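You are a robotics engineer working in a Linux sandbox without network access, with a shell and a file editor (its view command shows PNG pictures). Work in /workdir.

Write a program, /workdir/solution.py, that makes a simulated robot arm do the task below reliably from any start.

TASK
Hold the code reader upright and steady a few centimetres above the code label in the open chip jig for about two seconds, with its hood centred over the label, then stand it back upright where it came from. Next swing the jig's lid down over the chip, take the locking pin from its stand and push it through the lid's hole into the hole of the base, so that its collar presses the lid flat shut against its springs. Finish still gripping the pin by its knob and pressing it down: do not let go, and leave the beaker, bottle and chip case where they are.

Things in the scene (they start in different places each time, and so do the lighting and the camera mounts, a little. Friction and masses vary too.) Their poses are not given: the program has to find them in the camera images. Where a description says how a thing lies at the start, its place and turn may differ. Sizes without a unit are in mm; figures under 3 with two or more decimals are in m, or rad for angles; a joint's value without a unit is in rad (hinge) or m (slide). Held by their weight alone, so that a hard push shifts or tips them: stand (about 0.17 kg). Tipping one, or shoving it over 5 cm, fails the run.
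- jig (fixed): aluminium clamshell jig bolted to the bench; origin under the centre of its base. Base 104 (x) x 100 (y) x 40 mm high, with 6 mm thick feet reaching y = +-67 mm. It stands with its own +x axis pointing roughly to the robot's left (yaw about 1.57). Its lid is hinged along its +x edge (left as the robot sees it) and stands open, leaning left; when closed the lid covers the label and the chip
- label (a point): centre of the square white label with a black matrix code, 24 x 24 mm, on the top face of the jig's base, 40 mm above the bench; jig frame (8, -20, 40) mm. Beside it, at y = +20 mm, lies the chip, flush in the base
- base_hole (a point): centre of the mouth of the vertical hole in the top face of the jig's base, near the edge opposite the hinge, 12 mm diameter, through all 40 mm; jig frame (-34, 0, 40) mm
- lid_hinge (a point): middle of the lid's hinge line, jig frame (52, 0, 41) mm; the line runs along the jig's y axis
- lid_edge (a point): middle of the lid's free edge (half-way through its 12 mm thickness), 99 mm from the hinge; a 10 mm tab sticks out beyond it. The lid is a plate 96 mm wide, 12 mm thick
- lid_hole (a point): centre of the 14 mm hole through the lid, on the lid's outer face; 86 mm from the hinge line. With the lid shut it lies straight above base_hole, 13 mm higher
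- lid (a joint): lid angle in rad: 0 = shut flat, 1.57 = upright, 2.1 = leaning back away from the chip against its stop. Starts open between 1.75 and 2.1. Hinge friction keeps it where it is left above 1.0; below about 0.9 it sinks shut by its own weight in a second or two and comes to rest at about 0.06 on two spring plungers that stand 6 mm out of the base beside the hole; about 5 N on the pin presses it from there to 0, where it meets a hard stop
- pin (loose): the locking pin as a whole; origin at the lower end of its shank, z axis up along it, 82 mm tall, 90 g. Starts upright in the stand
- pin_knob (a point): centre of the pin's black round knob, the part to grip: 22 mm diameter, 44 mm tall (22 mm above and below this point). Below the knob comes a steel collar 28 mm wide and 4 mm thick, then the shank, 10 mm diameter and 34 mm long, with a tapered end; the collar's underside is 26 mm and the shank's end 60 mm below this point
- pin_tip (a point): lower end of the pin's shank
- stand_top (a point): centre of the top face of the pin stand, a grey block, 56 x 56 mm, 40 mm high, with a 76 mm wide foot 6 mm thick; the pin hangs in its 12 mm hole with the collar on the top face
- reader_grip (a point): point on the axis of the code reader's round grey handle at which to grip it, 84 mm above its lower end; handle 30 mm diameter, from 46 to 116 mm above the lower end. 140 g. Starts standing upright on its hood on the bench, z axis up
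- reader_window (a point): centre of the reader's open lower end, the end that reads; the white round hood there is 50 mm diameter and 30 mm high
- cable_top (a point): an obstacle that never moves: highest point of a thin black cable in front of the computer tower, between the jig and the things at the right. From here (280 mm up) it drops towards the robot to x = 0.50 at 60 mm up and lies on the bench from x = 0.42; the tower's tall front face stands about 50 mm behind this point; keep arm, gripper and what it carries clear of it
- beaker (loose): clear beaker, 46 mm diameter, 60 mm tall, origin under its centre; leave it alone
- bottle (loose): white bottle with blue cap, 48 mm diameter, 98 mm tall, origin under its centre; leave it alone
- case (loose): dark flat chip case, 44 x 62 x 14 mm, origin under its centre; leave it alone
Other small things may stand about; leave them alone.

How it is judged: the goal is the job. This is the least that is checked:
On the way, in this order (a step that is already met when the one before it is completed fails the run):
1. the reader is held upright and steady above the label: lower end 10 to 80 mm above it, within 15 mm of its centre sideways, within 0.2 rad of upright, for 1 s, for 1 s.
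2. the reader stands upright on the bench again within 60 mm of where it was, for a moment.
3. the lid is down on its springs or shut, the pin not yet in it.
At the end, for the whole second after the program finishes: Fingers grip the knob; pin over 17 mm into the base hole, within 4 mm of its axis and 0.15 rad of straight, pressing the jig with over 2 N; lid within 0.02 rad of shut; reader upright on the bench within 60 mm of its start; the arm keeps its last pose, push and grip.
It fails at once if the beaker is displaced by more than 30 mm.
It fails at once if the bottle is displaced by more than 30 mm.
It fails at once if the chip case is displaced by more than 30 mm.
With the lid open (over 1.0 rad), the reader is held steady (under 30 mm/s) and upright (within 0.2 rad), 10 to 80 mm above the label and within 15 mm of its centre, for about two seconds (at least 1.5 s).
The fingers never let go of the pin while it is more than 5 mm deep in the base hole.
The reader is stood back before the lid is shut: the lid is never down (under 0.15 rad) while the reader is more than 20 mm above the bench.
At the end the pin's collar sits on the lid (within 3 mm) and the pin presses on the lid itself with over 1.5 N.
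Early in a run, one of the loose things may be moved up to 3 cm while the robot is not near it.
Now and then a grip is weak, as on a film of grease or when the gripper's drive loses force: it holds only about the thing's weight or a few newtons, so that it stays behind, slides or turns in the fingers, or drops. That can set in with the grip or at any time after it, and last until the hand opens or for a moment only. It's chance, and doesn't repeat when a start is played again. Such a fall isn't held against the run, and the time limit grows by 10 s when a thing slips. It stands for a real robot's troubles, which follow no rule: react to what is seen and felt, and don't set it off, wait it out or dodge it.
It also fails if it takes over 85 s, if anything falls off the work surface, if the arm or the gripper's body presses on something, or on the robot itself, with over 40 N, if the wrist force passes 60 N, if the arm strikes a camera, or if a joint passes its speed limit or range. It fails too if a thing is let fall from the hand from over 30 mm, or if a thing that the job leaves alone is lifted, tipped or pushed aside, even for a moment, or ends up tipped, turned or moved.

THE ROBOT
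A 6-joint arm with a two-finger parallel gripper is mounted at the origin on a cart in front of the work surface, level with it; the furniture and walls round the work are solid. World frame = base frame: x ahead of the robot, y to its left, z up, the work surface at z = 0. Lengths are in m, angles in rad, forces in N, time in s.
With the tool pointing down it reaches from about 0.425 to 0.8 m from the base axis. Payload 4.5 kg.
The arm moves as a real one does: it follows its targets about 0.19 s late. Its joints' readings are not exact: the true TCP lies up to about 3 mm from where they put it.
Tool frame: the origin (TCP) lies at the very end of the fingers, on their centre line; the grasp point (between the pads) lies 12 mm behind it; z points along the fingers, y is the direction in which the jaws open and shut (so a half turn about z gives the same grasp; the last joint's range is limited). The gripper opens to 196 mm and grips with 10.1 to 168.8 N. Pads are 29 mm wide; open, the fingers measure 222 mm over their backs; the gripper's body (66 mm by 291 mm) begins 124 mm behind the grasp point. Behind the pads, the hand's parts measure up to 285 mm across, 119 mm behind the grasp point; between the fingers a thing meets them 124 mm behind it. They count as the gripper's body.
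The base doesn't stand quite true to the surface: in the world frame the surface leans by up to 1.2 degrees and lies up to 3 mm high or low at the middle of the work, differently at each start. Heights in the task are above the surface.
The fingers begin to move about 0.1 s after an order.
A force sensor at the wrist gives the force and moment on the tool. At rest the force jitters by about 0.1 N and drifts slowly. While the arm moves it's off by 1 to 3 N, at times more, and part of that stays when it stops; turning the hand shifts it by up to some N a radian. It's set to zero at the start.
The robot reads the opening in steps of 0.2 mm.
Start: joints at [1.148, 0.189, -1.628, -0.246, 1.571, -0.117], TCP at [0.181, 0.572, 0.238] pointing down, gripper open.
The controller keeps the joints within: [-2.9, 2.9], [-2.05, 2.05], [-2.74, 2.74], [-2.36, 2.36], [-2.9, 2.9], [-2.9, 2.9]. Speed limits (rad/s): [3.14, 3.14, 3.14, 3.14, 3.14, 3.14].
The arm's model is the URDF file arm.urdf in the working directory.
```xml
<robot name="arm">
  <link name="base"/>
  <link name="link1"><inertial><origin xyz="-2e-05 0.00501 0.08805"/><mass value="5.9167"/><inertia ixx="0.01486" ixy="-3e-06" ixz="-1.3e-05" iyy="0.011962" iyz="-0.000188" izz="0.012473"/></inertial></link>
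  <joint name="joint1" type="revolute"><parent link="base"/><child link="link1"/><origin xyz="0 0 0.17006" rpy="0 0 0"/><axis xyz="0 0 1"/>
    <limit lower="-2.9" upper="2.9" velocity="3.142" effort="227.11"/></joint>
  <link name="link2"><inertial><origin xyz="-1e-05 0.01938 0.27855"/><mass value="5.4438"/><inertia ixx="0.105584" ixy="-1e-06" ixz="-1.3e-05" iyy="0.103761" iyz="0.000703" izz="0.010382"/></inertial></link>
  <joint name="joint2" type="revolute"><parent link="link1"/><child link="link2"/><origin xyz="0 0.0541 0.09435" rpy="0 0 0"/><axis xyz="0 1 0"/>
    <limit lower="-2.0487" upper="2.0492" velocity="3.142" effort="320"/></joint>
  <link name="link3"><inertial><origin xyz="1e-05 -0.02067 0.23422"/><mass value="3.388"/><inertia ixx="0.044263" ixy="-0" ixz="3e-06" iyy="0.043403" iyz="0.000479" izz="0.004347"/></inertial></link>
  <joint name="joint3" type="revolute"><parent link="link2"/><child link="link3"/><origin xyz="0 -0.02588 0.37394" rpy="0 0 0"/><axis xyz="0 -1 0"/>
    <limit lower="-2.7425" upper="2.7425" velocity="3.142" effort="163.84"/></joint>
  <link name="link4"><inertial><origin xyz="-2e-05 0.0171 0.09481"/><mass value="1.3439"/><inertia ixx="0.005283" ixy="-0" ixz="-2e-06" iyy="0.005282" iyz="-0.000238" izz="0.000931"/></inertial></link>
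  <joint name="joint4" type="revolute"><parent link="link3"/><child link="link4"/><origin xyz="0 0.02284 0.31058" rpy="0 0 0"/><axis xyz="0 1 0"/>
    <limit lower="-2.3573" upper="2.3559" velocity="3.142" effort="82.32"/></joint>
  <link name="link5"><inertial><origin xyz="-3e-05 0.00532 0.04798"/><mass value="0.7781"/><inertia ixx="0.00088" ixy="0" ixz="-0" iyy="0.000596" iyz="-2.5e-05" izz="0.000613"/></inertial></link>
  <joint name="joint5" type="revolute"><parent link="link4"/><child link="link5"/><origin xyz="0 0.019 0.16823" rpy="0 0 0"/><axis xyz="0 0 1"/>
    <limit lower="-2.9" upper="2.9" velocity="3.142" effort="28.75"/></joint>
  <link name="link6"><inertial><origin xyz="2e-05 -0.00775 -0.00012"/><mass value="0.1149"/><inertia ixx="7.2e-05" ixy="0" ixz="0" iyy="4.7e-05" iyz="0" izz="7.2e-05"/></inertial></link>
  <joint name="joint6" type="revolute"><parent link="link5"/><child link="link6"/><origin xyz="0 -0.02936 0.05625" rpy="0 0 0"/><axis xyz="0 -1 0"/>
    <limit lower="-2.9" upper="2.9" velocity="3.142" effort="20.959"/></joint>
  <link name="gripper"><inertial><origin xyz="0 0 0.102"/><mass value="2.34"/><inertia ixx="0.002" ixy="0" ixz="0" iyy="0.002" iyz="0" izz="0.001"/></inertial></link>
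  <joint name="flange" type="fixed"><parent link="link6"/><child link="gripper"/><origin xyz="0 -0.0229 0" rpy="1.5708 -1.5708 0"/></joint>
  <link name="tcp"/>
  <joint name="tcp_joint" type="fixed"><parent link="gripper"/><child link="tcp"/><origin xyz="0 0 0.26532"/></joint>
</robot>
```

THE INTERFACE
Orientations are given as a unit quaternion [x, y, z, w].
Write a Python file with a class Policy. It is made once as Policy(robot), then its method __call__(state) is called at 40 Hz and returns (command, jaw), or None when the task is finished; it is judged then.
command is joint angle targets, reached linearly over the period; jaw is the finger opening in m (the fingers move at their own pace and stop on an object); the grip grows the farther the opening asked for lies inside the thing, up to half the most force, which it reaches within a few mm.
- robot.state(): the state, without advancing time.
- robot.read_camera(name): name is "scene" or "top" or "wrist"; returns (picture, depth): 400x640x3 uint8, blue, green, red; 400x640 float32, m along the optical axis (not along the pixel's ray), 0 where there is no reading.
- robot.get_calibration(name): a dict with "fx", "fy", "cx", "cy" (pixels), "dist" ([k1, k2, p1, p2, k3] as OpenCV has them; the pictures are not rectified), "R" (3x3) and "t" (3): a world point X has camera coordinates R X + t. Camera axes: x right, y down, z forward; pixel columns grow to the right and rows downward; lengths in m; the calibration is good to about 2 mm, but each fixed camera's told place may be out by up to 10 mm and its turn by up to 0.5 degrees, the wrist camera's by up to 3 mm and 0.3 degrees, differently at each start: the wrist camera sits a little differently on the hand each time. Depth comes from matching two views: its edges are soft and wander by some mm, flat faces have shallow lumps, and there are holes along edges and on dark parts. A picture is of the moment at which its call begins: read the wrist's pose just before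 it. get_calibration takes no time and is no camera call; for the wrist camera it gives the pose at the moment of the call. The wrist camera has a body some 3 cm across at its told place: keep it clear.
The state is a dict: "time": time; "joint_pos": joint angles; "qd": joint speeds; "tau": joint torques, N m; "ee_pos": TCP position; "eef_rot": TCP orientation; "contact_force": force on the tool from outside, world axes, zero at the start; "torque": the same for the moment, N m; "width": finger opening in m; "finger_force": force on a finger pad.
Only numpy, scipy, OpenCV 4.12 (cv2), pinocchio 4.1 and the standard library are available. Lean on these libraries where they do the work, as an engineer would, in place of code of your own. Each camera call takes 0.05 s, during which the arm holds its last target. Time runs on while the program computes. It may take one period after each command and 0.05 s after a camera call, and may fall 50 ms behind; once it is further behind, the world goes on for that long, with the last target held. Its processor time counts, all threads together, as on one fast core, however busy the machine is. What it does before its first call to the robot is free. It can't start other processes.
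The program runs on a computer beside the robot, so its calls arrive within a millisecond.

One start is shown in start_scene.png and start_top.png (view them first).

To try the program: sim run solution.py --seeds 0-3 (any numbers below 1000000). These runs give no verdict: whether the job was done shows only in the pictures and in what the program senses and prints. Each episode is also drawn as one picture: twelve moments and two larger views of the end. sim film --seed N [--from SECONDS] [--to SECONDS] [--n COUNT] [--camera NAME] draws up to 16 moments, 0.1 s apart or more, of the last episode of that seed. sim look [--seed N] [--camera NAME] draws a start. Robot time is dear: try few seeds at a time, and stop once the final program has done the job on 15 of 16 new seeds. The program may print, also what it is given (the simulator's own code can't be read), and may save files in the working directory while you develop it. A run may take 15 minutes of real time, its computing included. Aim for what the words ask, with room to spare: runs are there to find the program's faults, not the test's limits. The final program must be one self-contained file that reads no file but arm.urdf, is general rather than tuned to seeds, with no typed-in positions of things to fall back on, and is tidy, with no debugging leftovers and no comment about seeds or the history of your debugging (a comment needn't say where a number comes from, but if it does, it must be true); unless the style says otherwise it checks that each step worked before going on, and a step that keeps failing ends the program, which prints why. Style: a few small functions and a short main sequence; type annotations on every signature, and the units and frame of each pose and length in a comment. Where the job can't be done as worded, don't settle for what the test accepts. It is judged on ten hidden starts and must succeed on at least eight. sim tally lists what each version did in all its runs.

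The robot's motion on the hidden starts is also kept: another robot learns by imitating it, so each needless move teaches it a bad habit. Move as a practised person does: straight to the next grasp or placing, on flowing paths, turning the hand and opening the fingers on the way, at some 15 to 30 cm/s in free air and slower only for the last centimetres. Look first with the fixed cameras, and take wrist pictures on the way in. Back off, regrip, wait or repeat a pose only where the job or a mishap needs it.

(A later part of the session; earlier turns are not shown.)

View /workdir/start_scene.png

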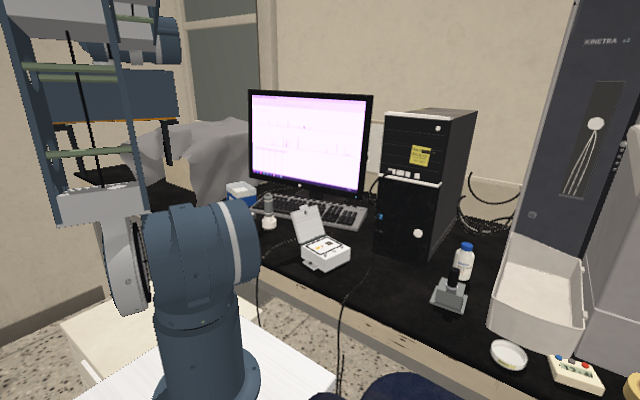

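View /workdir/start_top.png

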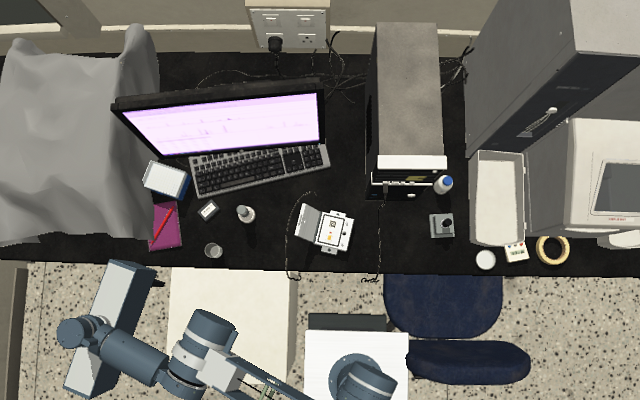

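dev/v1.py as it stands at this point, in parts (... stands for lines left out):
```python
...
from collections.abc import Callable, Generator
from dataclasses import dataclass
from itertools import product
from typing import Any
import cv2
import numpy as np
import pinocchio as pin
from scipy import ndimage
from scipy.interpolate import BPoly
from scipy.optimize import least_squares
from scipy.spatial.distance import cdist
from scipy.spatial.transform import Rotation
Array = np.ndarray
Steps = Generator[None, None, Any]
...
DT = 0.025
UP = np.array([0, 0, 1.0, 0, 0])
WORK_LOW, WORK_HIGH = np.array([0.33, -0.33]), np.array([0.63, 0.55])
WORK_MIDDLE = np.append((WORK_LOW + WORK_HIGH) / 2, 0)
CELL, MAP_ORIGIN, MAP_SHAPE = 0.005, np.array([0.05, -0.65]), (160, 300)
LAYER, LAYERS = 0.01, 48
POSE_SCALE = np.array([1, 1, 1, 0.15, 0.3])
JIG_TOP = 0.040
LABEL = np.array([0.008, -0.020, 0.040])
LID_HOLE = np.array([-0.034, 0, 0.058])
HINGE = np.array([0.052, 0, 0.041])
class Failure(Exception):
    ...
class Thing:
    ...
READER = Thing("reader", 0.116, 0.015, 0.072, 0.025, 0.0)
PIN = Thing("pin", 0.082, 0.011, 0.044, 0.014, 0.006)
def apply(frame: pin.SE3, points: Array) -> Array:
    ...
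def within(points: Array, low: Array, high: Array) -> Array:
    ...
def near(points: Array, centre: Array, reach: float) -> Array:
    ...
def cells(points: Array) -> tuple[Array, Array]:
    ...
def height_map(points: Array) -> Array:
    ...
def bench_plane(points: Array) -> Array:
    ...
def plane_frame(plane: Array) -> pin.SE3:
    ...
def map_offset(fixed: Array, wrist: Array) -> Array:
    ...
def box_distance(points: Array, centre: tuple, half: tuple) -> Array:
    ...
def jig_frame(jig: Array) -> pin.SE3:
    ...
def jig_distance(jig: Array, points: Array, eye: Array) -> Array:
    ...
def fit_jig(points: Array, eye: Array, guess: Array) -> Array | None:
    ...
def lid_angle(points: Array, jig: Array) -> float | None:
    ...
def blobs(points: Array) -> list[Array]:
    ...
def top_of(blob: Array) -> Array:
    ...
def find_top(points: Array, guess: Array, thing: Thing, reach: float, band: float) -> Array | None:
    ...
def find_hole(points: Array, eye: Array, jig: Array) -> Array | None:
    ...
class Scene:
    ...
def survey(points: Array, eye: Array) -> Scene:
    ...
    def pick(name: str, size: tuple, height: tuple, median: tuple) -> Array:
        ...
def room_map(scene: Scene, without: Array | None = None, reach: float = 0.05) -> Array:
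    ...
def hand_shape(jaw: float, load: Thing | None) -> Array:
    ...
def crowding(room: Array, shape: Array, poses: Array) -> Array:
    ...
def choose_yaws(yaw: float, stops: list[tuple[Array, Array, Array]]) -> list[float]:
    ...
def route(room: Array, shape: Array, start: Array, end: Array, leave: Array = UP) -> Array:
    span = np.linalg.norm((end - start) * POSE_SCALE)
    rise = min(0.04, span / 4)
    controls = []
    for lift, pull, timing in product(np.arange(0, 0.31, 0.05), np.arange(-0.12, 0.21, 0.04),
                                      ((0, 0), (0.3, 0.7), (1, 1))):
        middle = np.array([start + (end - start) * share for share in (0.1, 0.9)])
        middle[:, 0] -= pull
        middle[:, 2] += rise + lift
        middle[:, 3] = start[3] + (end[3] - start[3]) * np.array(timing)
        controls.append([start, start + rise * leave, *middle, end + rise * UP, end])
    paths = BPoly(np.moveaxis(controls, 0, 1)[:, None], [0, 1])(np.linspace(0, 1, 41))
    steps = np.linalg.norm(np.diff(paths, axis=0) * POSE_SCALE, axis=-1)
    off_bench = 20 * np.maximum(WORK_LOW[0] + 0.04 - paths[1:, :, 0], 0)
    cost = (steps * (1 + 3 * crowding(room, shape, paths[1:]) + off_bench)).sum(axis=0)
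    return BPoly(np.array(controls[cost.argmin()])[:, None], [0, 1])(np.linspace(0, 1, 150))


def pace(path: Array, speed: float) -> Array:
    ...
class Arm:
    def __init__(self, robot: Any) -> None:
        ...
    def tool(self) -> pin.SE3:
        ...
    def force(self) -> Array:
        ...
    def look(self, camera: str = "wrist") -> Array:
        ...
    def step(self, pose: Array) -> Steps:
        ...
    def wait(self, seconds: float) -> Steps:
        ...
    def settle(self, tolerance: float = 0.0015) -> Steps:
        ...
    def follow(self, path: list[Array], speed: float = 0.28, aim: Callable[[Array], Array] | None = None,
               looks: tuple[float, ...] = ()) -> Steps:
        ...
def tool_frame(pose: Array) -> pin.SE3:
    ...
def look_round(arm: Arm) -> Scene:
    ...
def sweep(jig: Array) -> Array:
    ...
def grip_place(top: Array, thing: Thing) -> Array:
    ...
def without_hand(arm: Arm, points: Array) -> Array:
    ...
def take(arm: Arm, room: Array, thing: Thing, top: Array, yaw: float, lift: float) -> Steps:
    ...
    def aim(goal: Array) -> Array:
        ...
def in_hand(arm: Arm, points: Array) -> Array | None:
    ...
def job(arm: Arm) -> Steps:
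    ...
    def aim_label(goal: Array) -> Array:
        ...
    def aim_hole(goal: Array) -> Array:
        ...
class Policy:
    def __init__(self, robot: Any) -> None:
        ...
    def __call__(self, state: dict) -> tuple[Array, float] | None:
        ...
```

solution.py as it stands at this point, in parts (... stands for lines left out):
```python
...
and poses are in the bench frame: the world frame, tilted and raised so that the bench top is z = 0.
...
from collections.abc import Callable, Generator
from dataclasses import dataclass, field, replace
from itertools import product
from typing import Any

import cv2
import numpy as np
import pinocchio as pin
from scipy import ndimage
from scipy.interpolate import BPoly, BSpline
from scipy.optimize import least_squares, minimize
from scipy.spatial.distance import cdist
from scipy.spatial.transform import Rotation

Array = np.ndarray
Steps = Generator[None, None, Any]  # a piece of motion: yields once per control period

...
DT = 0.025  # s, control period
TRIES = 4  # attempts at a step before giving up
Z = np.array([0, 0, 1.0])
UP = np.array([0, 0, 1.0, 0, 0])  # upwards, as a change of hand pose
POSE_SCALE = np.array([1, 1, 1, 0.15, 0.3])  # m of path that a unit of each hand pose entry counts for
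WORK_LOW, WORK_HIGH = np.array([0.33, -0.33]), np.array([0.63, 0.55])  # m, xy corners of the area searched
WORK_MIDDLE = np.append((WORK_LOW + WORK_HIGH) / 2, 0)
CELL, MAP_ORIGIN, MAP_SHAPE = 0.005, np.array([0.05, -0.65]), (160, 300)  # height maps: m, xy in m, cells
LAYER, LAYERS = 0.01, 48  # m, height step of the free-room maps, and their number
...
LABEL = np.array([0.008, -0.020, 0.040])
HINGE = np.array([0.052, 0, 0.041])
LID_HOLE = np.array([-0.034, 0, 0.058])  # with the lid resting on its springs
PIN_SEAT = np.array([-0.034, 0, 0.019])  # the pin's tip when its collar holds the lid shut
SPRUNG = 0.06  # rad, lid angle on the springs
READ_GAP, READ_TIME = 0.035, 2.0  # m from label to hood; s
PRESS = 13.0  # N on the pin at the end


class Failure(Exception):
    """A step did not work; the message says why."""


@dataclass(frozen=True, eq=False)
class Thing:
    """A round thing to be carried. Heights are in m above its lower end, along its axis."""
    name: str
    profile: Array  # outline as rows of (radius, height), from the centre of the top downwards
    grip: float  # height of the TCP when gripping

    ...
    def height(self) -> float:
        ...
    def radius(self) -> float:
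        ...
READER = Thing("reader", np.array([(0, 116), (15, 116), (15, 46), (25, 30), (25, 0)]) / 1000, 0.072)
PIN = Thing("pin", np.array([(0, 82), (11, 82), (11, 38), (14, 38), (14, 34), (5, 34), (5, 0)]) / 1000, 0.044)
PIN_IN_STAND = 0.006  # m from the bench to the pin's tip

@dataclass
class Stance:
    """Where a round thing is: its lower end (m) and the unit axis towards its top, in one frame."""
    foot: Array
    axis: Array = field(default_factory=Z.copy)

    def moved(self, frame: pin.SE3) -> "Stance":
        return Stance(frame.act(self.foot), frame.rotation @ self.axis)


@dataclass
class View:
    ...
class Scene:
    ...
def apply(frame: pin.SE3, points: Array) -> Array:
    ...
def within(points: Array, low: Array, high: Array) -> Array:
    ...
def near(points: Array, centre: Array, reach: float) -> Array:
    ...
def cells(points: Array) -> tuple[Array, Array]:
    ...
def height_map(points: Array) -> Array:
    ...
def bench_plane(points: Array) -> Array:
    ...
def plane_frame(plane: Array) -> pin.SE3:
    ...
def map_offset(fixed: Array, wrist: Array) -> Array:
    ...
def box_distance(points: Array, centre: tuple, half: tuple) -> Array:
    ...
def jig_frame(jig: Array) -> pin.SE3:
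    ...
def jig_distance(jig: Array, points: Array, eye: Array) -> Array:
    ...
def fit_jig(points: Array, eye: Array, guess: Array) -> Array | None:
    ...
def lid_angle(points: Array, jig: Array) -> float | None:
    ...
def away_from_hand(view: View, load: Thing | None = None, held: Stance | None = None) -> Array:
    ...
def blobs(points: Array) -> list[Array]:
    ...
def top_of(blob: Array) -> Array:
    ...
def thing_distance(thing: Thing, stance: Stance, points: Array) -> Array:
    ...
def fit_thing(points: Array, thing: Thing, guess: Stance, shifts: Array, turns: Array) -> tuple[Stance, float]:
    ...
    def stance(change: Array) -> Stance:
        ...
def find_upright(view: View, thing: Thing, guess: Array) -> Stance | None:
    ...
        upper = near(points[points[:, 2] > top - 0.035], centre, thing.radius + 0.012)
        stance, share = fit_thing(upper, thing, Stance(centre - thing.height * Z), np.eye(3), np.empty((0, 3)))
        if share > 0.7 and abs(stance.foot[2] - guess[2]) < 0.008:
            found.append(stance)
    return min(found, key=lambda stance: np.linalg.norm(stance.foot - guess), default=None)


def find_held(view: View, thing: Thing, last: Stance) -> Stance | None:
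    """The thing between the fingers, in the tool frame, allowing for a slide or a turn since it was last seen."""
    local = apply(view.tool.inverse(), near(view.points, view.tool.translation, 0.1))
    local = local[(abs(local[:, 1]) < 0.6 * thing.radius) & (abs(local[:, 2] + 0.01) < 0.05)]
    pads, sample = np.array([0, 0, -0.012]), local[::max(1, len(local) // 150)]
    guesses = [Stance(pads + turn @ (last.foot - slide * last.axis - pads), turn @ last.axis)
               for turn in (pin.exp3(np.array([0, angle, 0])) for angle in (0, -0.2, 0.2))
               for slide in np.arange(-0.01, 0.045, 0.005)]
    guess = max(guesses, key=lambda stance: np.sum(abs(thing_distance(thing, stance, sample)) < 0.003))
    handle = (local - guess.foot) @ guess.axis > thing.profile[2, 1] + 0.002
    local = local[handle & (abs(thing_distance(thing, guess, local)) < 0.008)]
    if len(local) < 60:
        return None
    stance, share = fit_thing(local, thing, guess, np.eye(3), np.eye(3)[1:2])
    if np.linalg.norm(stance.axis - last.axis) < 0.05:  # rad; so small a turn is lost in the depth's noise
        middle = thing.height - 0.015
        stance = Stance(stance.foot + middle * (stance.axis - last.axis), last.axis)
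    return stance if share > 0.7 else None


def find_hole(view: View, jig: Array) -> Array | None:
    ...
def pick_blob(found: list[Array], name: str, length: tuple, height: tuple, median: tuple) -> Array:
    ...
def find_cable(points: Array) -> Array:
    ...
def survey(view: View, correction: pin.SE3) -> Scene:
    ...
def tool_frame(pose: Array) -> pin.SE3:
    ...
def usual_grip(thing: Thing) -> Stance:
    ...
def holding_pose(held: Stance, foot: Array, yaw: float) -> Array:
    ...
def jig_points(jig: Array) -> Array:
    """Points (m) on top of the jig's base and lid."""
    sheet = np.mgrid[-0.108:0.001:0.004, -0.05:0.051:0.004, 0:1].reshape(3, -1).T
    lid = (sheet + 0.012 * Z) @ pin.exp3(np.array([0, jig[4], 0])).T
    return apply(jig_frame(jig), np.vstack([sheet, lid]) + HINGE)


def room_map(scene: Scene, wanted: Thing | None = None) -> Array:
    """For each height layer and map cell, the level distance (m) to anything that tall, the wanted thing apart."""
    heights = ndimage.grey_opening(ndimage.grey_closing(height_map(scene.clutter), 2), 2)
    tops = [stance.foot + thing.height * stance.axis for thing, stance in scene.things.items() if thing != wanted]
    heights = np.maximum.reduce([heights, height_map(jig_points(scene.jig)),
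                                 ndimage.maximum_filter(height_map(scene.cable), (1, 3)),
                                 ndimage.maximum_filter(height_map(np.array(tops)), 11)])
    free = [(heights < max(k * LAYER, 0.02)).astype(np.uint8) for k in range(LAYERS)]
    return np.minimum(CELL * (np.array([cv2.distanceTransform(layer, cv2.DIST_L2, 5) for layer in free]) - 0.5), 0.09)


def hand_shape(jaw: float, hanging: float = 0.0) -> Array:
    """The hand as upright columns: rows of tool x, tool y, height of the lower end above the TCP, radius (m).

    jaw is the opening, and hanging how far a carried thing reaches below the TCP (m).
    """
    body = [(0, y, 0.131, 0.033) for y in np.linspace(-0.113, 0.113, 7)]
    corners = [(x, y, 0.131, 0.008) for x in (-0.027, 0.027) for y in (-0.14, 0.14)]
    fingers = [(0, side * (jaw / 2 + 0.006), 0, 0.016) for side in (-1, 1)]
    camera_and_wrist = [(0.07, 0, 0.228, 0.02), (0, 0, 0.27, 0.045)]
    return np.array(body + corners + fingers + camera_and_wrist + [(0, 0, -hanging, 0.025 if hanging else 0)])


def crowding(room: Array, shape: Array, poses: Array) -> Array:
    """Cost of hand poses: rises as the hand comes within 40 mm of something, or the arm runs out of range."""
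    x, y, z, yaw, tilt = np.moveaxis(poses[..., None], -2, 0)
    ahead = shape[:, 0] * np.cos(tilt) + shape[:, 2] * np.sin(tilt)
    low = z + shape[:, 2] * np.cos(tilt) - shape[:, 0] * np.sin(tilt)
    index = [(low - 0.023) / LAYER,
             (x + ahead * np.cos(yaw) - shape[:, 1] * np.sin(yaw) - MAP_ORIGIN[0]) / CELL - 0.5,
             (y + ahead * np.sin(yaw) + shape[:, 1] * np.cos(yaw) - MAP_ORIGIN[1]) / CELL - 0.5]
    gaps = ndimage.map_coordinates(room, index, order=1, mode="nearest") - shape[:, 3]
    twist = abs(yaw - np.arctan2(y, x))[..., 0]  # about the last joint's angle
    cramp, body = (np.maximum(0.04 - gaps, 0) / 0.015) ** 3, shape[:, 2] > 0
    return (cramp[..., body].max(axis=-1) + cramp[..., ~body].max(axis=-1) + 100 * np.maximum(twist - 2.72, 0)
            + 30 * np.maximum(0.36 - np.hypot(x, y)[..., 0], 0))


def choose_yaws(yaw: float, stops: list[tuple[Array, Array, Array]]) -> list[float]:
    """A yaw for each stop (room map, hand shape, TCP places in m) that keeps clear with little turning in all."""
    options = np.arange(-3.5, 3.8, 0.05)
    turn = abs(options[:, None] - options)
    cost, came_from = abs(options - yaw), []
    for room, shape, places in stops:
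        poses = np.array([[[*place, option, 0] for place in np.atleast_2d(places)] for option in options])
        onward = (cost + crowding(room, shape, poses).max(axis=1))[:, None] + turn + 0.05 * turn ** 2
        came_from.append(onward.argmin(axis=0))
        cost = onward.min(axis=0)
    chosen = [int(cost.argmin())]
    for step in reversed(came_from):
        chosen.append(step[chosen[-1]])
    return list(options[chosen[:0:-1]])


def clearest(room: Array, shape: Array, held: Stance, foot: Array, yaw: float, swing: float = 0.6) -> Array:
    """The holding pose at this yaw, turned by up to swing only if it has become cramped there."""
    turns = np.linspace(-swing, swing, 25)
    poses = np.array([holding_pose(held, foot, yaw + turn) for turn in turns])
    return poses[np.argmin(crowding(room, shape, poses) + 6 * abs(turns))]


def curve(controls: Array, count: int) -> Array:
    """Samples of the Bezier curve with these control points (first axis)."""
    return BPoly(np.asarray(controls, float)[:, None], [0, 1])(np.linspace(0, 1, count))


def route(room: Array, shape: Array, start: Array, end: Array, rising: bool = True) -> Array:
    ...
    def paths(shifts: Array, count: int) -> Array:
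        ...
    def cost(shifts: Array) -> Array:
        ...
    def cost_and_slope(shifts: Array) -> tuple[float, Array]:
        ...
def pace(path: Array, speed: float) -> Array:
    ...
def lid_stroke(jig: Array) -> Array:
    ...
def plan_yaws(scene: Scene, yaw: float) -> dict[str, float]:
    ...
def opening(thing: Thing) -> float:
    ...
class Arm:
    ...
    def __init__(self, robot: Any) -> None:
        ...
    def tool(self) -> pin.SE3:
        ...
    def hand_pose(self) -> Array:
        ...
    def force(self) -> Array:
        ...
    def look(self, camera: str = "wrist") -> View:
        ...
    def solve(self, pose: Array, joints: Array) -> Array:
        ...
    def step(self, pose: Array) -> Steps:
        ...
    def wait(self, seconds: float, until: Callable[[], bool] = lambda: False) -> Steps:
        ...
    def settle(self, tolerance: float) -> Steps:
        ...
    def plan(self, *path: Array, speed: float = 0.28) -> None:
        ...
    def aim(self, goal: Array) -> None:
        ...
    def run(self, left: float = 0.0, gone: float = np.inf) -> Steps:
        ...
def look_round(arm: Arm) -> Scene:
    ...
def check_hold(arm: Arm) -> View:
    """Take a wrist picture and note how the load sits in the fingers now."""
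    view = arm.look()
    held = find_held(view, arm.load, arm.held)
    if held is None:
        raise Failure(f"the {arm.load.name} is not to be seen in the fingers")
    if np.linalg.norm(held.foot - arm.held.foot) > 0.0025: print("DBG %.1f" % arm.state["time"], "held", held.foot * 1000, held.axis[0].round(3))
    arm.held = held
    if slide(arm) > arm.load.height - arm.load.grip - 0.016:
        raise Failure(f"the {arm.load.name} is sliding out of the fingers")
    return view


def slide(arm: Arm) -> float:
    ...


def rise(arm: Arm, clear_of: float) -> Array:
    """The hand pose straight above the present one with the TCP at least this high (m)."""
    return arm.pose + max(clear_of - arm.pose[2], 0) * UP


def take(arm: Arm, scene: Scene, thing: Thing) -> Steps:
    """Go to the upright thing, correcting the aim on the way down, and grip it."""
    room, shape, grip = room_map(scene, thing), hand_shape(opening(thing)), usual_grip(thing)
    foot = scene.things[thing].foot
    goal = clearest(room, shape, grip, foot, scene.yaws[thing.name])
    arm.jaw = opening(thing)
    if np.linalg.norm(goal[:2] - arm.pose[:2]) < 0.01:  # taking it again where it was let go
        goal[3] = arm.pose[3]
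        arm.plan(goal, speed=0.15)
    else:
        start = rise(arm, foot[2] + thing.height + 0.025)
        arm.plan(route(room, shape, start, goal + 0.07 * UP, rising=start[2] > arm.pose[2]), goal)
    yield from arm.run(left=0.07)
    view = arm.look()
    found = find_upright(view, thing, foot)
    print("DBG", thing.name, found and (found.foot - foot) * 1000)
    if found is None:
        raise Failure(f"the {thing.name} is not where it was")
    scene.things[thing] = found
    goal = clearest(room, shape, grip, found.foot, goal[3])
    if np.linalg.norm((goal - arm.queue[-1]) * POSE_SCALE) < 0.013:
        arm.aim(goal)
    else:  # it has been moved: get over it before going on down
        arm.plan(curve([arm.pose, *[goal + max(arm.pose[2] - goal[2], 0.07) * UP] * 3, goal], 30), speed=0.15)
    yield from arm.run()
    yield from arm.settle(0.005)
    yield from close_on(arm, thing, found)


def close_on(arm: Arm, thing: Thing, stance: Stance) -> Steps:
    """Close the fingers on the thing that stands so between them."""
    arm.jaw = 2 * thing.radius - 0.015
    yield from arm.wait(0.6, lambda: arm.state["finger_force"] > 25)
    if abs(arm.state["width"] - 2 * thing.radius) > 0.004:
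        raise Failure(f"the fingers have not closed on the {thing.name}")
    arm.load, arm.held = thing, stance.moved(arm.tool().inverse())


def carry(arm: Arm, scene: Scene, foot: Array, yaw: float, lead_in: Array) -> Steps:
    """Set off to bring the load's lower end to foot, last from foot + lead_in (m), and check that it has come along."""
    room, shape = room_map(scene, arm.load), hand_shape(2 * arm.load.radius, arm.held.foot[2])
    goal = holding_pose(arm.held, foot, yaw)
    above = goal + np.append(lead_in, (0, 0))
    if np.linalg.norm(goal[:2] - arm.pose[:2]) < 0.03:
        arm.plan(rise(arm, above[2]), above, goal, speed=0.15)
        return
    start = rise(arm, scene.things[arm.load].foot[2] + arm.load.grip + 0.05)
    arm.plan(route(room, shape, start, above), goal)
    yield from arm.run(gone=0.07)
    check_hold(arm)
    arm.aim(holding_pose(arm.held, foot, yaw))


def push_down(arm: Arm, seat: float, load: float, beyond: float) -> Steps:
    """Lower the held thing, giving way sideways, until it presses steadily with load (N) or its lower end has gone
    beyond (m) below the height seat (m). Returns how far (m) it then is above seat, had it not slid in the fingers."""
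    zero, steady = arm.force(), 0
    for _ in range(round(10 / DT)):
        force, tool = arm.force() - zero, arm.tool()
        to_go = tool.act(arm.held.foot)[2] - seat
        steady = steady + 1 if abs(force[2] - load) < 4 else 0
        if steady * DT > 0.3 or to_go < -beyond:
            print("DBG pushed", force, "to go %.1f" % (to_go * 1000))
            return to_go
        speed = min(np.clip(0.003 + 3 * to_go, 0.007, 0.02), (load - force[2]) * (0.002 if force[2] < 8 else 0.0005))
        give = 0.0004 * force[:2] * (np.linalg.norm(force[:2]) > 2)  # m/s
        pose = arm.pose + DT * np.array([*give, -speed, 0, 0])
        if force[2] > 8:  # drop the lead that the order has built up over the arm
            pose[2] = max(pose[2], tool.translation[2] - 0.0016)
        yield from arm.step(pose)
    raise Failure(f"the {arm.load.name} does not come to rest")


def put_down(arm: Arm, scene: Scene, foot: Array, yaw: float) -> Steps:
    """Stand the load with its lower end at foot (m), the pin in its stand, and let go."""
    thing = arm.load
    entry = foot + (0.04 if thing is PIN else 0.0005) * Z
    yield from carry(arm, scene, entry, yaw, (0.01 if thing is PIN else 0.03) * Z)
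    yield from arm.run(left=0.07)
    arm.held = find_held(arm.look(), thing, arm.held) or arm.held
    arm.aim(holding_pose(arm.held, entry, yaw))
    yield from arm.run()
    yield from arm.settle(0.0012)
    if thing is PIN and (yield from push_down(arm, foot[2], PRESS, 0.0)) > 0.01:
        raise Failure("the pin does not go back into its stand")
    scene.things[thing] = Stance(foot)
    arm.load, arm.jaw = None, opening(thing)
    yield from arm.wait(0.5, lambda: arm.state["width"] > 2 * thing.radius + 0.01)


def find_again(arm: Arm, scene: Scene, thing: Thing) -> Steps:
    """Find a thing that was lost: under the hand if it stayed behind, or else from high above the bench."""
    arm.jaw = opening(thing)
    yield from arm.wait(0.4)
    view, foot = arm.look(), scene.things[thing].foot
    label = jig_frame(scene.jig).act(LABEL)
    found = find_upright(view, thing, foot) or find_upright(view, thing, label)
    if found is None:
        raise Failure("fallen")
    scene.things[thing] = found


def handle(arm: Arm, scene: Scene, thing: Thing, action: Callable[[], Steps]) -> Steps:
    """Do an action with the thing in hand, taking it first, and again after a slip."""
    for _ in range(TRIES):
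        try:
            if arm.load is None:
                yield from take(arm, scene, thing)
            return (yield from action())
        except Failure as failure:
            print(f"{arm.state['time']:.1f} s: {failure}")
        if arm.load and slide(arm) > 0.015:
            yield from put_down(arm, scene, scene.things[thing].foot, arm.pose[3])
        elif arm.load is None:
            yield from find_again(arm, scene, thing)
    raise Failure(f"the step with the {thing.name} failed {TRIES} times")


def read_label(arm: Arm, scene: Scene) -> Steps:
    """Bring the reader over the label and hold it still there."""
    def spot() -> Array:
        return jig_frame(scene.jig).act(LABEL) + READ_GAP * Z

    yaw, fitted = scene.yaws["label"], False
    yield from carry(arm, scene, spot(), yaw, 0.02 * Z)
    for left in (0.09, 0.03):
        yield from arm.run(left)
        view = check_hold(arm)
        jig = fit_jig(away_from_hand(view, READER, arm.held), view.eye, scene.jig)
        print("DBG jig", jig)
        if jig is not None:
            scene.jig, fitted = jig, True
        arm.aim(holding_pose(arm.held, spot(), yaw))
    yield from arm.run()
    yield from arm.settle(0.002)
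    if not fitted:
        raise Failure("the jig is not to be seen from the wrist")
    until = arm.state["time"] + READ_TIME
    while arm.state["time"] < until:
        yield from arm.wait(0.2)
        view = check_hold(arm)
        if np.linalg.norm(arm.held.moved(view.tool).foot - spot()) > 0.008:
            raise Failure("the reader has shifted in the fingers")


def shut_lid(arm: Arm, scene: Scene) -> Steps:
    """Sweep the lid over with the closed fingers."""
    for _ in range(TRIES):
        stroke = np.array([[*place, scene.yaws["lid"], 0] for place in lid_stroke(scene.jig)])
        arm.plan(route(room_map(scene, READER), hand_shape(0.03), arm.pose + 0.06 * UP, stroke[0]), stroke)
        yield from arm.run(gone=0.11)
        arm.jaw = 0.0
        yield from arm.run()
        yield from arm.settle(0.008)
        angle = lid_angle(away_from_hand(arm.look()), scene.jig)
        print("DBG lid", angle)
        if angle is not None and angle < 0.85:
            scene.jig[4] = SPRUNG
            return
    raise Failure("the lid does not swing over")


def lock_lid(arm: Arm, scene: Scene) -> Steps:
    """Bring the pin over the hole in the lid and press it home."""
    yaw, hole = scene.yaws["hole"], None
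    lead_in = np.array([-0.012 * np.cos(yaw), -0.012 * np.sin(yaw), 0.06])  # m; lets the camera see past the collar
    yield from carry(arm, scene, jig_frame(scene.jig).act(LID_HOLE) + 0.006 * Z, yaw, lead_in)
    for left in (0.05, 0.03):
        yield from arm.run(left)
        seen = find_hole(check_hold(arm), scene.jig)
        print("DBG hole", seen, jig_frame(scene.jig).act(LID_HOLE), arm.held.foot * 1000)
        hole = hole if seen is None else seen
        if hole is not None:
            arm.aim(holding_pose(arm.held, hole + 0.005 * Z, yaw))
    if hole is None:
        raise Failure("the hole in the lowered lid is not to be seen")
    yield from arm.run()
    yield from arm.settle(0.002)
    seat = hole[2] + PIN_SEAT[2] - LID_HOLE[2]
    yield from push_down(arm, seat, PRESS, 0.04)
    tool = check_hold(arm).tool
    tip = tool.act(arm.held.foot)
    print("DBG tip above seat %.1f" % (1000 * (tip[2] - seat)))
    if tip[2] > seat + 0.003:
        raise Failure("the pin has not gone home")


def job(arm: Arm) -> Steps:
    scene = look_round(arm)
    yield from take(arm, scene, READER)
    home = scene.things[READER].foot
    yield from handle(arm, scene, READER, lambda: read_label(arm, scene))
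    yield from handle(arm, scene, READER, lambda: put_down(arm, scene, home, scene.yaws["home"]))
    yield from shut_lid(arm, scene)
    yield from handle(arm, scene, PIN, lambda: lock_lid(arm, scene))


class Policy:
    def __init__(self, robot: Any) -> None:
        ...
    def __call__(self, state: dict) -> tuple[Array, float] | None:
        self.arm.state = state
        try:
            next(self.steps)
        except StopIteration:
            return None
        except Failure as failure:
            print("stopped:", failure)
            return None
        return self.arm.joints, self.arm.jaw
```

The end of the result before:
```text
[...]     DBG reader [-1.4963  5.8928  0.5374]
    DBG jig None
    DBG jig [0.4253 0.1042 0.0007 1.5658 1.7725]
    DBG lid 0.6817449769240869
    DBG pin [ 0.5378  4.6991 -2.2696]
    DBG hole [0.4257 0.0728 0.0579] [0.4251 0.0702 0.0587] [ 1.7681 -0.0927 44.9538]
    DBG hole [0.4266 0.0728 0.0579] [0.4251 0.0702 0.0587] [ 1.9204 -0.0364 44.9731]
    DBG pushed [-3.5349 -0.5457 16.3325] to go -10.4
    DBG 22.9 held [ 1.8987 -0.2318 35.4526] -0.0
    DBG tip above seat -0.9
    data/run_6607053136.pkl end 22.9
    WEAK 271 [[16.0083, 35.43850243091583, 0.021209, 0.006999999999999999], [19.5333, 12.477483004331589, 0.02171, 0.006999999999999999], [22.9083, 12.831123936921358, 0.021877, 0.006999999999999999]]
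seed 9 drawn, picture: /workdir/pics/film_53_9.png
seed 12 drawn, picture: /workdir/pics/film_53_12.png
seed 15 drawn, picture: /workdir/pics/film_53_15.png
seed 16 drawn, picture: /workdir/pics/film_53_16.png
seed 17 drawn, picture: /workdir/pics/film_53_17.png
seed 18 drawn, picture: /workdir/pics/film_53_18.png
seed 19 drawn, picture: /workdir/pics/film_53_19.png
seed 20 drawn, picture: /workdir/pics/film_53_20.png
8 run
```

```bash
cd /workdir; cp solution.py dev/v2.py; python3 - <<'E'
s=open('solution.py').read()
def rep(a,b):
    global s
    assert s.count(a)==1,a
    s=s.replace(a,b)
rep('''    handle = (local - guess.foot) @ guess.axis > thing.profile[2, 1] + 0.002
    local = local[handle & (abs(thing_distance(thing, guess, local)) < 0.008)]
''','''    local = local[abs(thing_distance(thing, guess, local)) < 0.008]
    if not last.slanted:  # seen end-on, only the gripped part shows sharply
        local = local[(local - guess.foot) @ guess.axis > thing.profile[2, 1] + 0.002]
''')
rep('''    def moved(self''','''    @property
    def slanted(self) -> bool:
        return abs(self.axis[2]) < 0.92

    def moved(self''')
rep('''def find_held(''','''def find_fallen(view: View, scene: Scene, thing: Thing) -> Stance | None:
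    """The thing, lying or standing anywhere on the bench, among what was not there before."""
    points = within(away_from_hand(view), WORK_LOW - 0.02, WORK_HIGH + 0.08)
    known = ndimage.maximum_filter(obstacle_heights(scene, thing), 3)
    points = points[(points[:, 2] > np.maximum(known[cells(points)], 0) + 0.009) & (points[:, 2] < 0.17)]
    best, most = None, 0
    for blob in blobs(points):
        middle, lengthwise = blob.mean(axis=0), np.linalg.eigh(np.cov(blob.T))[1][:, 2]
        guesses = [Stance(top_of(blob) - thing.height * Z)] + [
            Stance(middle - 0.7 * thing.radius * Z + (np.percentile((blob - middle) @ axis, 99) - thing.height) * axis, axis)
            for axis in (lengthwise, -lengthwise)]
        for guess in guesses:
            stance, share = fit_thing(blob, thing, guess, np.eye(3), null_space(guess.axis[None]).T)
            if share > 0.65 and share * len(blob) > most and stance.foot[2] > -0.008:
                best, most = stance, share * len(blob)
    return best if best is None or best.slanted else Stance(best.foot)


def find_held(''')
rep("from scipy.optimize","from scipy.linalg import null_space\nfrom scipy.optimize")
a=s.index("def room_map(");b=s.index("    free = [(heights")
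s=s[:a]+'''def obstacle_heights(scene: Scene, wanted: Thing) -> Array:
    """Height map (m) of everything known but the wanted thing."""
    clutter = ndimage.grey_opening(ndimage.grey_closing(height_map(scene.clutter), 2), 2)
    posts = [stance.foot + thing.height * stance.axis for thing, stance in scene.things.items() if thing != wanted]
    return np.maximum.reduce([clutter, height_map(jig_points(scene.jig)),
                              ndimage.maximum_filter(height_map(scene.cable), (1, 3)),
                              ndimage.maximum_filter(height_map(np.array(posts)), 11)])


def room_map(scene: Scene, wanted: Thing) -> Array:
    """For each height layer and map cell, the level distance (m) to anything that tall, the wanted thing apart."""
    heights = obstacle_heights(scene, wanted)
'''+s[b:]
rep("""    corners = [(x, y, 0.131, 0.008)""","""    back = [(0, y, 0.21, 0.04) for y in (-0.11, 0.11)]  # counts when the hand leans
    corners = [(x, y, 0.131, 0.008)""")
rep("(0, 0, 0.27, 0.045)]","(0, 0, 0.3, 0.055)]");rep("body + corners","body + back + corners")
rep("for y in (-0.11, 0.11)]","for y in (-0.112, 0.112)]");rep("0.21, 0.04)","0.21, 0.033)")
a=s.index("    twist = abs(yaw");b=s.index("def choose_yaws")
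s=s[:a]+'''    cramp, body = (np.maximum(0.04 - gaps, 0) / 0.015) ** 3, shape[:, 2] > 0
    twist = yaw - np.arctan2(y, x)  # about the last joint's angle
    stretch = np.hypot(x, y) + 0.45 * np.sin(tilt) * np.cos(twist)  # m; small when the elbow is folded tight
    strain = 100 * np.maximum(abs(twist) - 2.72, 0) + (np.maximum(0.39 - stretch, 0) / 0.035) ** 3
    return cramp[..., body].max(axis=-1) + cramp[..., ~body].max(axis=-1) + strain[..., 0]


'''+s[b:]
rep("""    turns = np.linspace(-swing, swing, 25)
""","""    turns = np.linspace(-swing, swing, 41)
""");rep("+ 6 * abs(turns))","+ 3.6 * abs(turns) / swing)")
rep('''def curve(''','''def side_grip(thing: Thing, lying: Stance, yaw: float, tilt: float) -> Array:
    """The hand pose at this yaw and tilt that grips a lying thing, the fingertips just clear of what it lies on."""
    depth = thing.radius - 0.003 - 0.0145 * abs(np.sin(tilt))  # m, of the TCP below the thing's axis
    return np.array([*lying.foot + (thing.grip + 0.009) * lying.axis - depth * Z, yaw, tilt])


def plan_side_grip(room: Array, thing: Thing, lying: Stance, yaw: float) -> tuple[Array, float]:
    """A hand pose that grips a lying thing, and by how much (rad) to turn the thing where it lies.

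    With no turn, the hand leans over the thing's top end, so that swinging through upright stands it up.
    Where there is no room for that, the hand comes straight down and turns the thing to where there is.
    """
    shape, heading = hand_shape(opening(thing)), np.arctan2(-lying.axis[1], -lying.axis[0])
    plans = []
    for turn in np.arange(-8, 9) * np.pi / 8:
        leaning = side_grip(thing, lying, (heading + turn + np.pi) % (2 * np.pi) - np.pi, -0.75)
        for half_turns in (-1, 0, 1) if turn else ():
            straight = side_grip(thing, lying, heading + half_turns * np.pi, 0)
            turning = straight + np.outer(np.linspace(0, turn, 9), [0, 0, 0, 1, 0])
            cost = crowding(room, shape, turning).max() + 3 + abs(turn) + 0.2 * abs(straight[3] - yaw)
            plans.append((cost + crowding(room, shape, leaning), straight, turn))
        if not turn:
            plans.append((2 * crowding(room, shape, leaning), leaning, 0.0))
    return min(plans, key=lambda plan: plan[0])[1:]


def curve(''')
a=s.index("def take(");b=s.index("def push_down")
s=s[:a]+'''def take(arm: Arm, scene: Scene, thing: Thing) -> Steps:
    """Go to the upright thing, correcting the aim on the way down, and grip it."""
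    room, shape, grip = room_map(scene, thing), hand_shape(opening(thing)), usual_grip(thing)
    foot = scene.things[thing].foot
    goal = clearest(room, shape, grip, foot, scene.yaws[thing.name])
    arm.jaw = opening(thing)
    if np.linalg.norm(goal[:2] - arm.pose[:2]) < 0.012 and abs(arm.pose[4]) < 0.1:  # the hand is still over it
        goal[3] = arm.pose[3]
        arm.plan(goal, speed=0.15)
    else:
        start = rise(arm, foot[2] + thing.height + 0.025)
        arm.plan(route(room, shape, start, goal + 0.07 * UP, rising=start[2] > arm.pose[2]), goal)
    yield from arm.run(left=0.07)
    view = arm.look()
    found = find_upright(view, thing, foot)
    print("DBG", thing.name, found and (found.foot - foot) * 1000)
    if found is None:
        raise Failure(f"the {thing.name} is not where it was")
    scene.things[thing] = found
    beside = near(away_from_hand(view), found.foot, 0.11)  # a neighbour may have been moved too
    beside = beside[(cdist(beside[:, :2], [found.foot[:2]])[:, 0] > 0.045) & (beside[:, 2] < 0.16)]
    room = room_map(replace(scene, clutter=np.vstack([scene.clutter, beside])), thing)
    goal = clearest(room, shape, grip, found.foot, goal[3])
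    if np.linalg.norm((goal - arm.queue[-1]) * POSE_SCALE) < 0.013:
        arm.aim(goal)
    else:  # get over its new place before going on down
        arm.plan(curve([arm.pose, *[goal + max(arm.pose[2] - goal[2], 0.07) * UP] * 3, goal], 30), speed=0.15)
    yield from arm.run()
    yield from close_on(arm, thing, found)


def take_fallen(arm: Arm, scene: Scene, thing: Thing) -> Steps:
    """Grip the lying thing so that it can be stood up, first turning it where it lies if need be."""
    room, shape = room_map(scene, thing), hand_shape(opening(thing))
    for _ in range(TRIES):
        goal, turn = plan_side_grip(room, thing, scene.things[thing], arm.pose[3])
        print("DBG side", goal, turn, crowding(room, shape, goal))
        arm.plan(route(room, shape, rise(arm, goal[2] + 0.05), goal + 0.06 * UP))
        yield from arm.run()
        lying = find_fallen(arm.look(), scene, thing)
        print("DBG lying", lying, scene.things[thing])
        if lying is None or not lying.slanted or np.linalg.norm(lying.foot - scene.things[thing].foot) > 0.03:
            raise Failure(f"the {thing.name} does not lie where it did")
        swerve = np.cross(scene.things[thing].axis, lying.axis)[2]
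        scene.things[thing], goal = lying, side_grip(thing, lying, goal[3] + swerve, goal[4])
        arm.plan(goal + 0.04 * UP, goal, speed=0.1)
        yield from arm.run()
        yield from close_on(arm, thing, lying)
        if not turn:
            return
        turned = goal + [0, 0, 0, turn, 0]
        arm.plan(curve([goal, goal + 0.03 * UP, turned + 0.03 * UP, turned], 40))
        yield from arm.run()
        yield from arm.settle(0.001)
        yield from let_go(arm, scene)
    raise Failure(f"there is no room to stand the {thing.name} up")


def close_on(arm: Arm, thing: Thing, stance: Stance) -> Steps:
    """Close the fingers on the thing that stands so between them."""
    yield from arm.settle(0.005)
    arm.jaw = 2 * thing.radius - 0.015
    yield from arm.wait(0.6, lambda: arm.state["finger_force"] > 25)
    if abs(arm.state["width"] - 2 * thing.radius) > 0.004:
        raise Failure(f"the fingers have not closed on the {thing.name}")
    held = stance.moved(arm.tool().inverse())
    axis = held.axis * (1, 0, 1) / np.hypot(held.axis[0], held.axis[2])  # the pads square it up
    arm.load, arm.held = thing, Stance(held.foot * (1, 0, 1), axis)


def let_go(arm: Arm, scene: Scene) -> Steps:
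    """Open the fingers, and note where the load is left."""
    thing = arm.load
    scene.things[thing] = arm.held.moved(arm.tool())
    arm.load, arm.jaw = None, opening(thing)
    yield from arm.wait(0.5, lambda: arm.state["width"] > 2 * thing.radius + 0.01)


def carry(arm: Arm, scene: Scene, foot: Array, yaw: float, above: float, back: float = 0.0) -> Steps:
    """Set off to bring the load upright to foot (m), and check that it has come along.

    The last stretch starts above and back (m, away from the camera's side) from there. Returns the yaw at foot.
    """
    room, shape = room_map(scene, arm.load), hand_shape(2 * arm.load.radius, arm.load.grip + slide(arm))
    if arm.held.slanted:
        yaw = clearest(room, hand_shape(0), arm.held, foot - 0.03 * Z, 0, swing=np.pi)[3]
    goal = holding_pose(arm.held, foot, yaw)
    last = goal + [-back * np.cos(yaw), -back * np.sin(yaw), above, 0, 0]
    if np.linalg.norm(((goal - arm.pose) * POSE_SCALE)[[0, 1, 3, 4]]) < 0.03:
        arm.plan(rise(arm, last[2]), last, goal, speed=0.15)
        return yaw
    arm.plan(route(room, shape, rise(arm, scene.things[arm.load].foot[2] + arm.load.grip + 0.05), last), goal)
    yield from arm.run(gone=0.07)
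    check_hold(arm)
    arm.aim(holding_pose(arm.held, foot, yaw))
    return yaw


'''+s[b:]
a=s.index("def put_down(");b=s.index("def shut_lid")
s=s[:a]+'''def put_down(arm: Arm, scene: Scene, foot: Array, yaw: float) -> Steps:
    """Stand the reader with its lower end at foot (m), let go and see that it stands."""
    foot = foot + 0.0005 * Z
    yaw = yield from carry(arm, scene, foot, yaw, 0.03)
    yield from arm.run(left=0.07)
    arm.held = find_held(arm.look(), READER, arm.held) or arm.held
    arm.aim(holding_pose(arm.held, foot, yaw))
    yield from arm.run()
    yield from arm.settle(0.0012)
    yield from let_go(arm, scene)
    left = find_held(arm.look(), READER, arm.held)
    print("DBG left", left and left.moved(arm.tool()), foot)
    if left is None or left.moved(arm.tool()).axis[2] < 0.98:
        raise Failure("the reader is not left standing")


def find_again(arm: Arm, scene: Scene, thing: Thing) -> Steps:
    """Find a thing that was lost: under the hand if it stayed behind, or else from high over the bench."""
    arm.jaw = opening(thing)
    yield from arm.wait(0.4)
    view = arm.look()
    found = find_upright(view, thing, scene.things[thing].foot)
    if found is None and thing is READER:
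        found = find_upright(view, thing, jig_frame(scene.jig).act(LABEL))
    lost_at = arm.pose[1]
    for side in (0, -0.12, 0.12):
        if found is None:
            lookout = np.array([0.41, lost_at + side, 0.25, 0, 0])  # the camera sees the bench's whole depth
            arm.plan(route(room_map(scene, thing), hand_shape(arm.jaw), rise(arm, 0.17), lookout))
            yield from arm.run()
            found = find_fallen(arm.look(), scene, thing)
            print("DBG lookout", found)
    if found is None:
        raise GiveUp(f"the {thing.name} is nowhere to be seen on the bench")
    scene.things[thing] = found


def handle(arm: Arm, scene: Scene, thing: Thing, action: Callable[[], Steps] | None = None) -> Steps:
    """Get the thing in hand, if it is not, and do the action with it; after a mishap, put that right and try again."""
    for attempt in range(TRIES):
        try:
            if attempt and arm.load is READER and slide(arm) > 0.008:  # stand it down for a fresh grip
                label = jig_frame(scene.jig).act(LABEL)
                spot = min(label, scene.things[READER].foot, key=lambda foot: np.linalg.norm(foot[:2] - arm.pose[:2]))
                yield from put_down(arm, scene, spot, arm.pose[3])
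            elif attempt and arm.load is None:
                yield from find_again(arm, scene, thing)
            if arm.load is None:
                yield from (take_fallen if scene.things[thing].slanted else take)(arm, scene, thing)
            if action:
                yield from action()
            return
        except Failure as failure:
            print(f"at {arm.state['time']:.1f} s {failure}")
    raise GiveUp(f"a step with the {thing.name} failed {TRIES} times")


def read_label(arm: Arm, scene: Scene) -> Steps:
    """Bring the reader over the label and hold it still there."""
    def spot() -> Array:
        return jig_frame(scene.jig).act(LABEL) + READ_GAP * Z

    yaw = yield from carry(arm, scene, spot(), scene.yaws["label"], 0.02)
    for left in (0.04, 0.01):
        yield from arm.run(left)
        view = check_hold(arm)
        jig = fit_jig(away_from_hand(view, READER, arm.held), view.eye, scene.jig)
        print("DBG jig", jig)
        if jig is not None:
            break
    else:
        raise Failure("the jig is not to be seen from the wrist")
    scene.jig = jig
    arm.aim(holding_pose(arm.held, spot(), yaw))
    yield from arm.run()
    yield from arm.settle(0.002)
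    until = arm.state["time"] + READ_TIME
    while arm.state["time"] < until:
        yield from arm.wait(0.2)
        tool = check_hold(arm).tool
        if np.linalg.norm(tool.act(arm.held.foot) - spot()) > 0.008:
            raise Failure("the reader has shifted in the fingers")


'''+s[b:]
rep('raise Failure("the lid does not swing over")','raise GiveUp("the lid does not swing over")')
a=s.index("    yaw, hole = scene.yaws");b=s.index("    yield from arm.run()\n    yield from arm.settle(0.002)\n    seat")
s=s[:a]+'''    foot = jig_frame(scene.jig).act(LID_HOLE) + 0.005 * Z
    yaw = yield from carry(arm, scene, foot, scene.yaws["hole"], 0.06, back=0.012)  # the camera sees past the collar
    for left in (0.045, 0.025):
        yield from arm.run(left)
        hole = find_hole(check_hold(arm), scene.jig)
        print("DBG hole", hole, jig_frame(scene.jig).act(LID_HOLE), arm.held.foot * 1000)
        if hole is not None:
            break
    else:
        raise Failure("the hole in the lowered lid is not to be seen")
    arm.aim(holding_pose(arm.held, hole + 0.005 * Z, yaw))
'''+s[b:]
rep("    yield from push_down(arm, seat, PRESS, 0.04)\n","    yield from press(arm, seat)\n")
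a=s.index("def push_down");b=s.index("    zero, steady")
s=s[:a]+'''def press(arm: Arm, seat: float) -> Steps:
    """Lower the pin, giving way sideways, until it presses steadily; its tip should then be at the height seat (m)."""
'''+s[b:]
rep("abs(force[2] - load) < 4","abs(force[2] - PRESS) < 4");rep(" or to_go < -beyond","");rep("            return to_go\n","            return\n");rep("(load - force[2])","(PRESS - force[2])")
rep('f"the {arm.load.name} does not come to rest"','"the pin does not come to rest"')
rep("    yield from take(arm, scene, READER)\n","    yield from handle(arm, scene, READER)\n")
rep('''@dataclass(frozen=True''','''class GiveUp(Exception):
    """The job cannot go on; the message says why."""


@dataclass(frozen=True''')
rep("except Failure as failure:\n            print(\"stopped:\"","except (Failure, GiveUp) as failure:\n            print(\"stopped:\"")
rep('''    if slide(arm) > arm.load.height - arm.load.grip - 0.016:
        raise Failure(f"the {arm.load.name} is sliding out of the fingers")
''','''    if arm.load is READER and slide(arm) > 0.02:
        raise Failure("the reader is sliding out of the fingers")
''')
open('solution.py','w').write(s)
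E
cat > dev/inj.py <<'E'

_Q = Policy
class Policy(_Q):
    """dev only: opens the fingers a little for DUR s, AT s after the thing WHO is first gripped."""
    t0 = None
    def __call__(s, st):
        out = super().__call__(st)
        if s.t0 is None and s.arm.load and s.arm.load.name == WHO: s.t0 = st['time']; s.w = 2 * s.arm.load.radius
        if out and s.t0 is not None and AT <= st['time'] - s.t0 < AT + DUR: return out[0], s.w + 0.002
        return out
E
cat > dev/inj.sh <<'E'
cd /workdir; (cat solution.py dev/tail.py; echo "WHO,AT,DUR='$2',$3,$4"; cat dev/inj.py) > dev/injected.py; sim run dev/injected.py --seeds $1
E
OMP_NUM_THREADS=1 python3 dev/pl.py | tail -1; bash dev/inj.sh 21 reader 0.0 0.9; bash dev/inj.sh 22 pin 0.0 0.9;  bash dev/inj.sh 21 reader 1.0 0.4
```

```text
[28.133 28.133 28.133 26.122 26.097 24.883] 0.037214234613095254 0.08363935599999905
seed 21: ran (30.35 s, 0.42 s of it while the program computed)
  peaks (forces smoothed over 0.04 s; joint_speed as a share of its limit): {'wrist_N': 21.4, 'joint_speed': 0.39}
  printed:
    [ 0.4914  0.0565 -0.0017  1.2217  1.8131] [array([0.4174, 0.3999, 0.    ]), array([ 0.4682, -0.1785,  0.006 ])] [ 92.  92.  92.  92.  52. 109.]
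    DBG reader [-0.1003  4.6653 -0.4737]
    DBG 4.2 held [ -0.3181   0.7909 110.2526] 0.001
    at 4.2 s the reader is sliding out of the fingers
    DBG left Stance(foot=array([ 0.4176,  0.4041, -0.0006]), axis=array([-0.0003,  0.    ,  1.    ])) [0.4173 0.4045 0.    ]
    DBG reader [ 0.0738 -0.4053 -1.9475]
    DBG jig [0.489  0.0598 0.0005 1.2532 1.8375]
    DBG left Stance(foot=array([ 0.4169,  0.4044, -0.0005]), axis=array([-0.0009, -0.0005,  1.    ])) [0.4173 0.4045 0.    ]
    DBG lid 0.6639369709539502
    DBG pin [-0.0925 -3.2483  0.1164]
    DBG hole [0.4776 0.03   0.0581] [0.4784 0.0275 0.0585] [ 0.9219 -0.1595 44.6939]
    DBG pushed [-2.8334 -0.733  14.9147] to go -0.4
    DBG tip above seat -0.4
    data/run_6790899981.pkl end 29.0
    WEAK 49 [[3.7583, 0.0, 0.030895, 0.015], [4.4583, 0.0, 0.032063999999999995, 0.015], [5.0583, 0.0, 0.01503, 0.015]]
seed 21 drawn, picture: /workdir/pics/film_54_21.png
1 run
seed 22: ran (32.84 s, 0.22 s of it while the program computed)
  peaks (forces smoothed over 0.04 s; joint_speed as a share of its limit): {'wrist_N': 16.11, 'joint_speed': 0.45}
  printed:
    [ 0.4452  0.0436 -0.0003  1.6565  1.835 ] [array([0.4641, 0.4339, 0.    ]), array([ 0.4379, -0.167 ,  0.006 ])] [ 89.  89.  89.  89.  52. 112.]
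    DBG reader [ 3.091   6.1551 -2.5771]
    DBG jig [ 0.4432  0.0484 -0.0007  1.6562  1.8029]
    DBG left Stance(foot=array([ 0.4675,  0.4409, -0.0029]), axis=array([-0.0006, -0.0011,  1.    ])) [ 0.4672  0.4401 -0.0021]
    DBG lid 0.6609695572521384
    DBG pin [-2.0573  1.6538 -1.7732]
    DBG 19.1 held [ 0.3769  0.9866 77.9505] 0.0
    at 19.7 s the pin has slipped out of the fingers
    DBG pin [-0.1656  0.6773 -0.6318]
    DBG 22.5 held [ 0.6519  0.6365 77.452 ] 0.0
    at 22.6 s the pin has slipped out of the fingers
    DBG pin [-0.0193  0.7005  0.0401]
    DBG hole [0.4463 0.0174 0.0567] [0.4461 0.0145 0.0573] [-0.3532 -0.0233 44.8446]
    DBG pushed [-3.4178 -1.1366 16.8177] to go -8.5
    DBG 31.5 held [-1.6866 -0.1559 37.4888] 0.0
    DBG tip above seat -1.2
    data/run_6857060334.pkl end 31.5
    WEAK 305 [[18.7417, 0.0, 0.022879, 0.006999999999999999], [27.6917, 16.150617599487305, 0.021543, 0.006999999999999999], [31.4917, 16.296519603347406, 0.02171, 0.006999999999999999]]
seed 22 drawn, picture: /workdir/pics/film_55_22.png
1 run
seed 21: ran (6.44 s, 0.17 s of it while the program computed)
  peaks (forces smoothed over 0.04 s; joint_speed as a share of its limit): {'wrist_N': 3.02, 'joint_speed': 0.24}
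  printed:
    [ 0.4914  0.0565 -0.0017  1.2217  1.8131] [array([0.4174, 0.3999, 0.    ]), array([ 0.4682, -0.1785,  0.006 ])] [ 92.  92.  92.  92.  52. 109.]
    DBG reader [-0.503   4.3266 -0.4814]
    at 4.9 s the reader is not to be seen in the fingers
    at 5.0 s the reader is not to be seen in the fingers
    at 5.0 s the reader is not to be seen in the fingers
    at 5.1 s the reader is not to be seen in the fingers
    stopped: a step with the reader failed 4 times
    data/run_6870912984.pkl end 4.9
    WEAK 40 [[3.9667, 0.3592889942228794, 0.03006, 0.015], [4.4667, 0.0, 0.017869, 0.015], [4.9417, 0.0, 0.01503, 0.015]]
seed 21 drawn, picture: /workdir/pics/film_56_21.png
1 run
```

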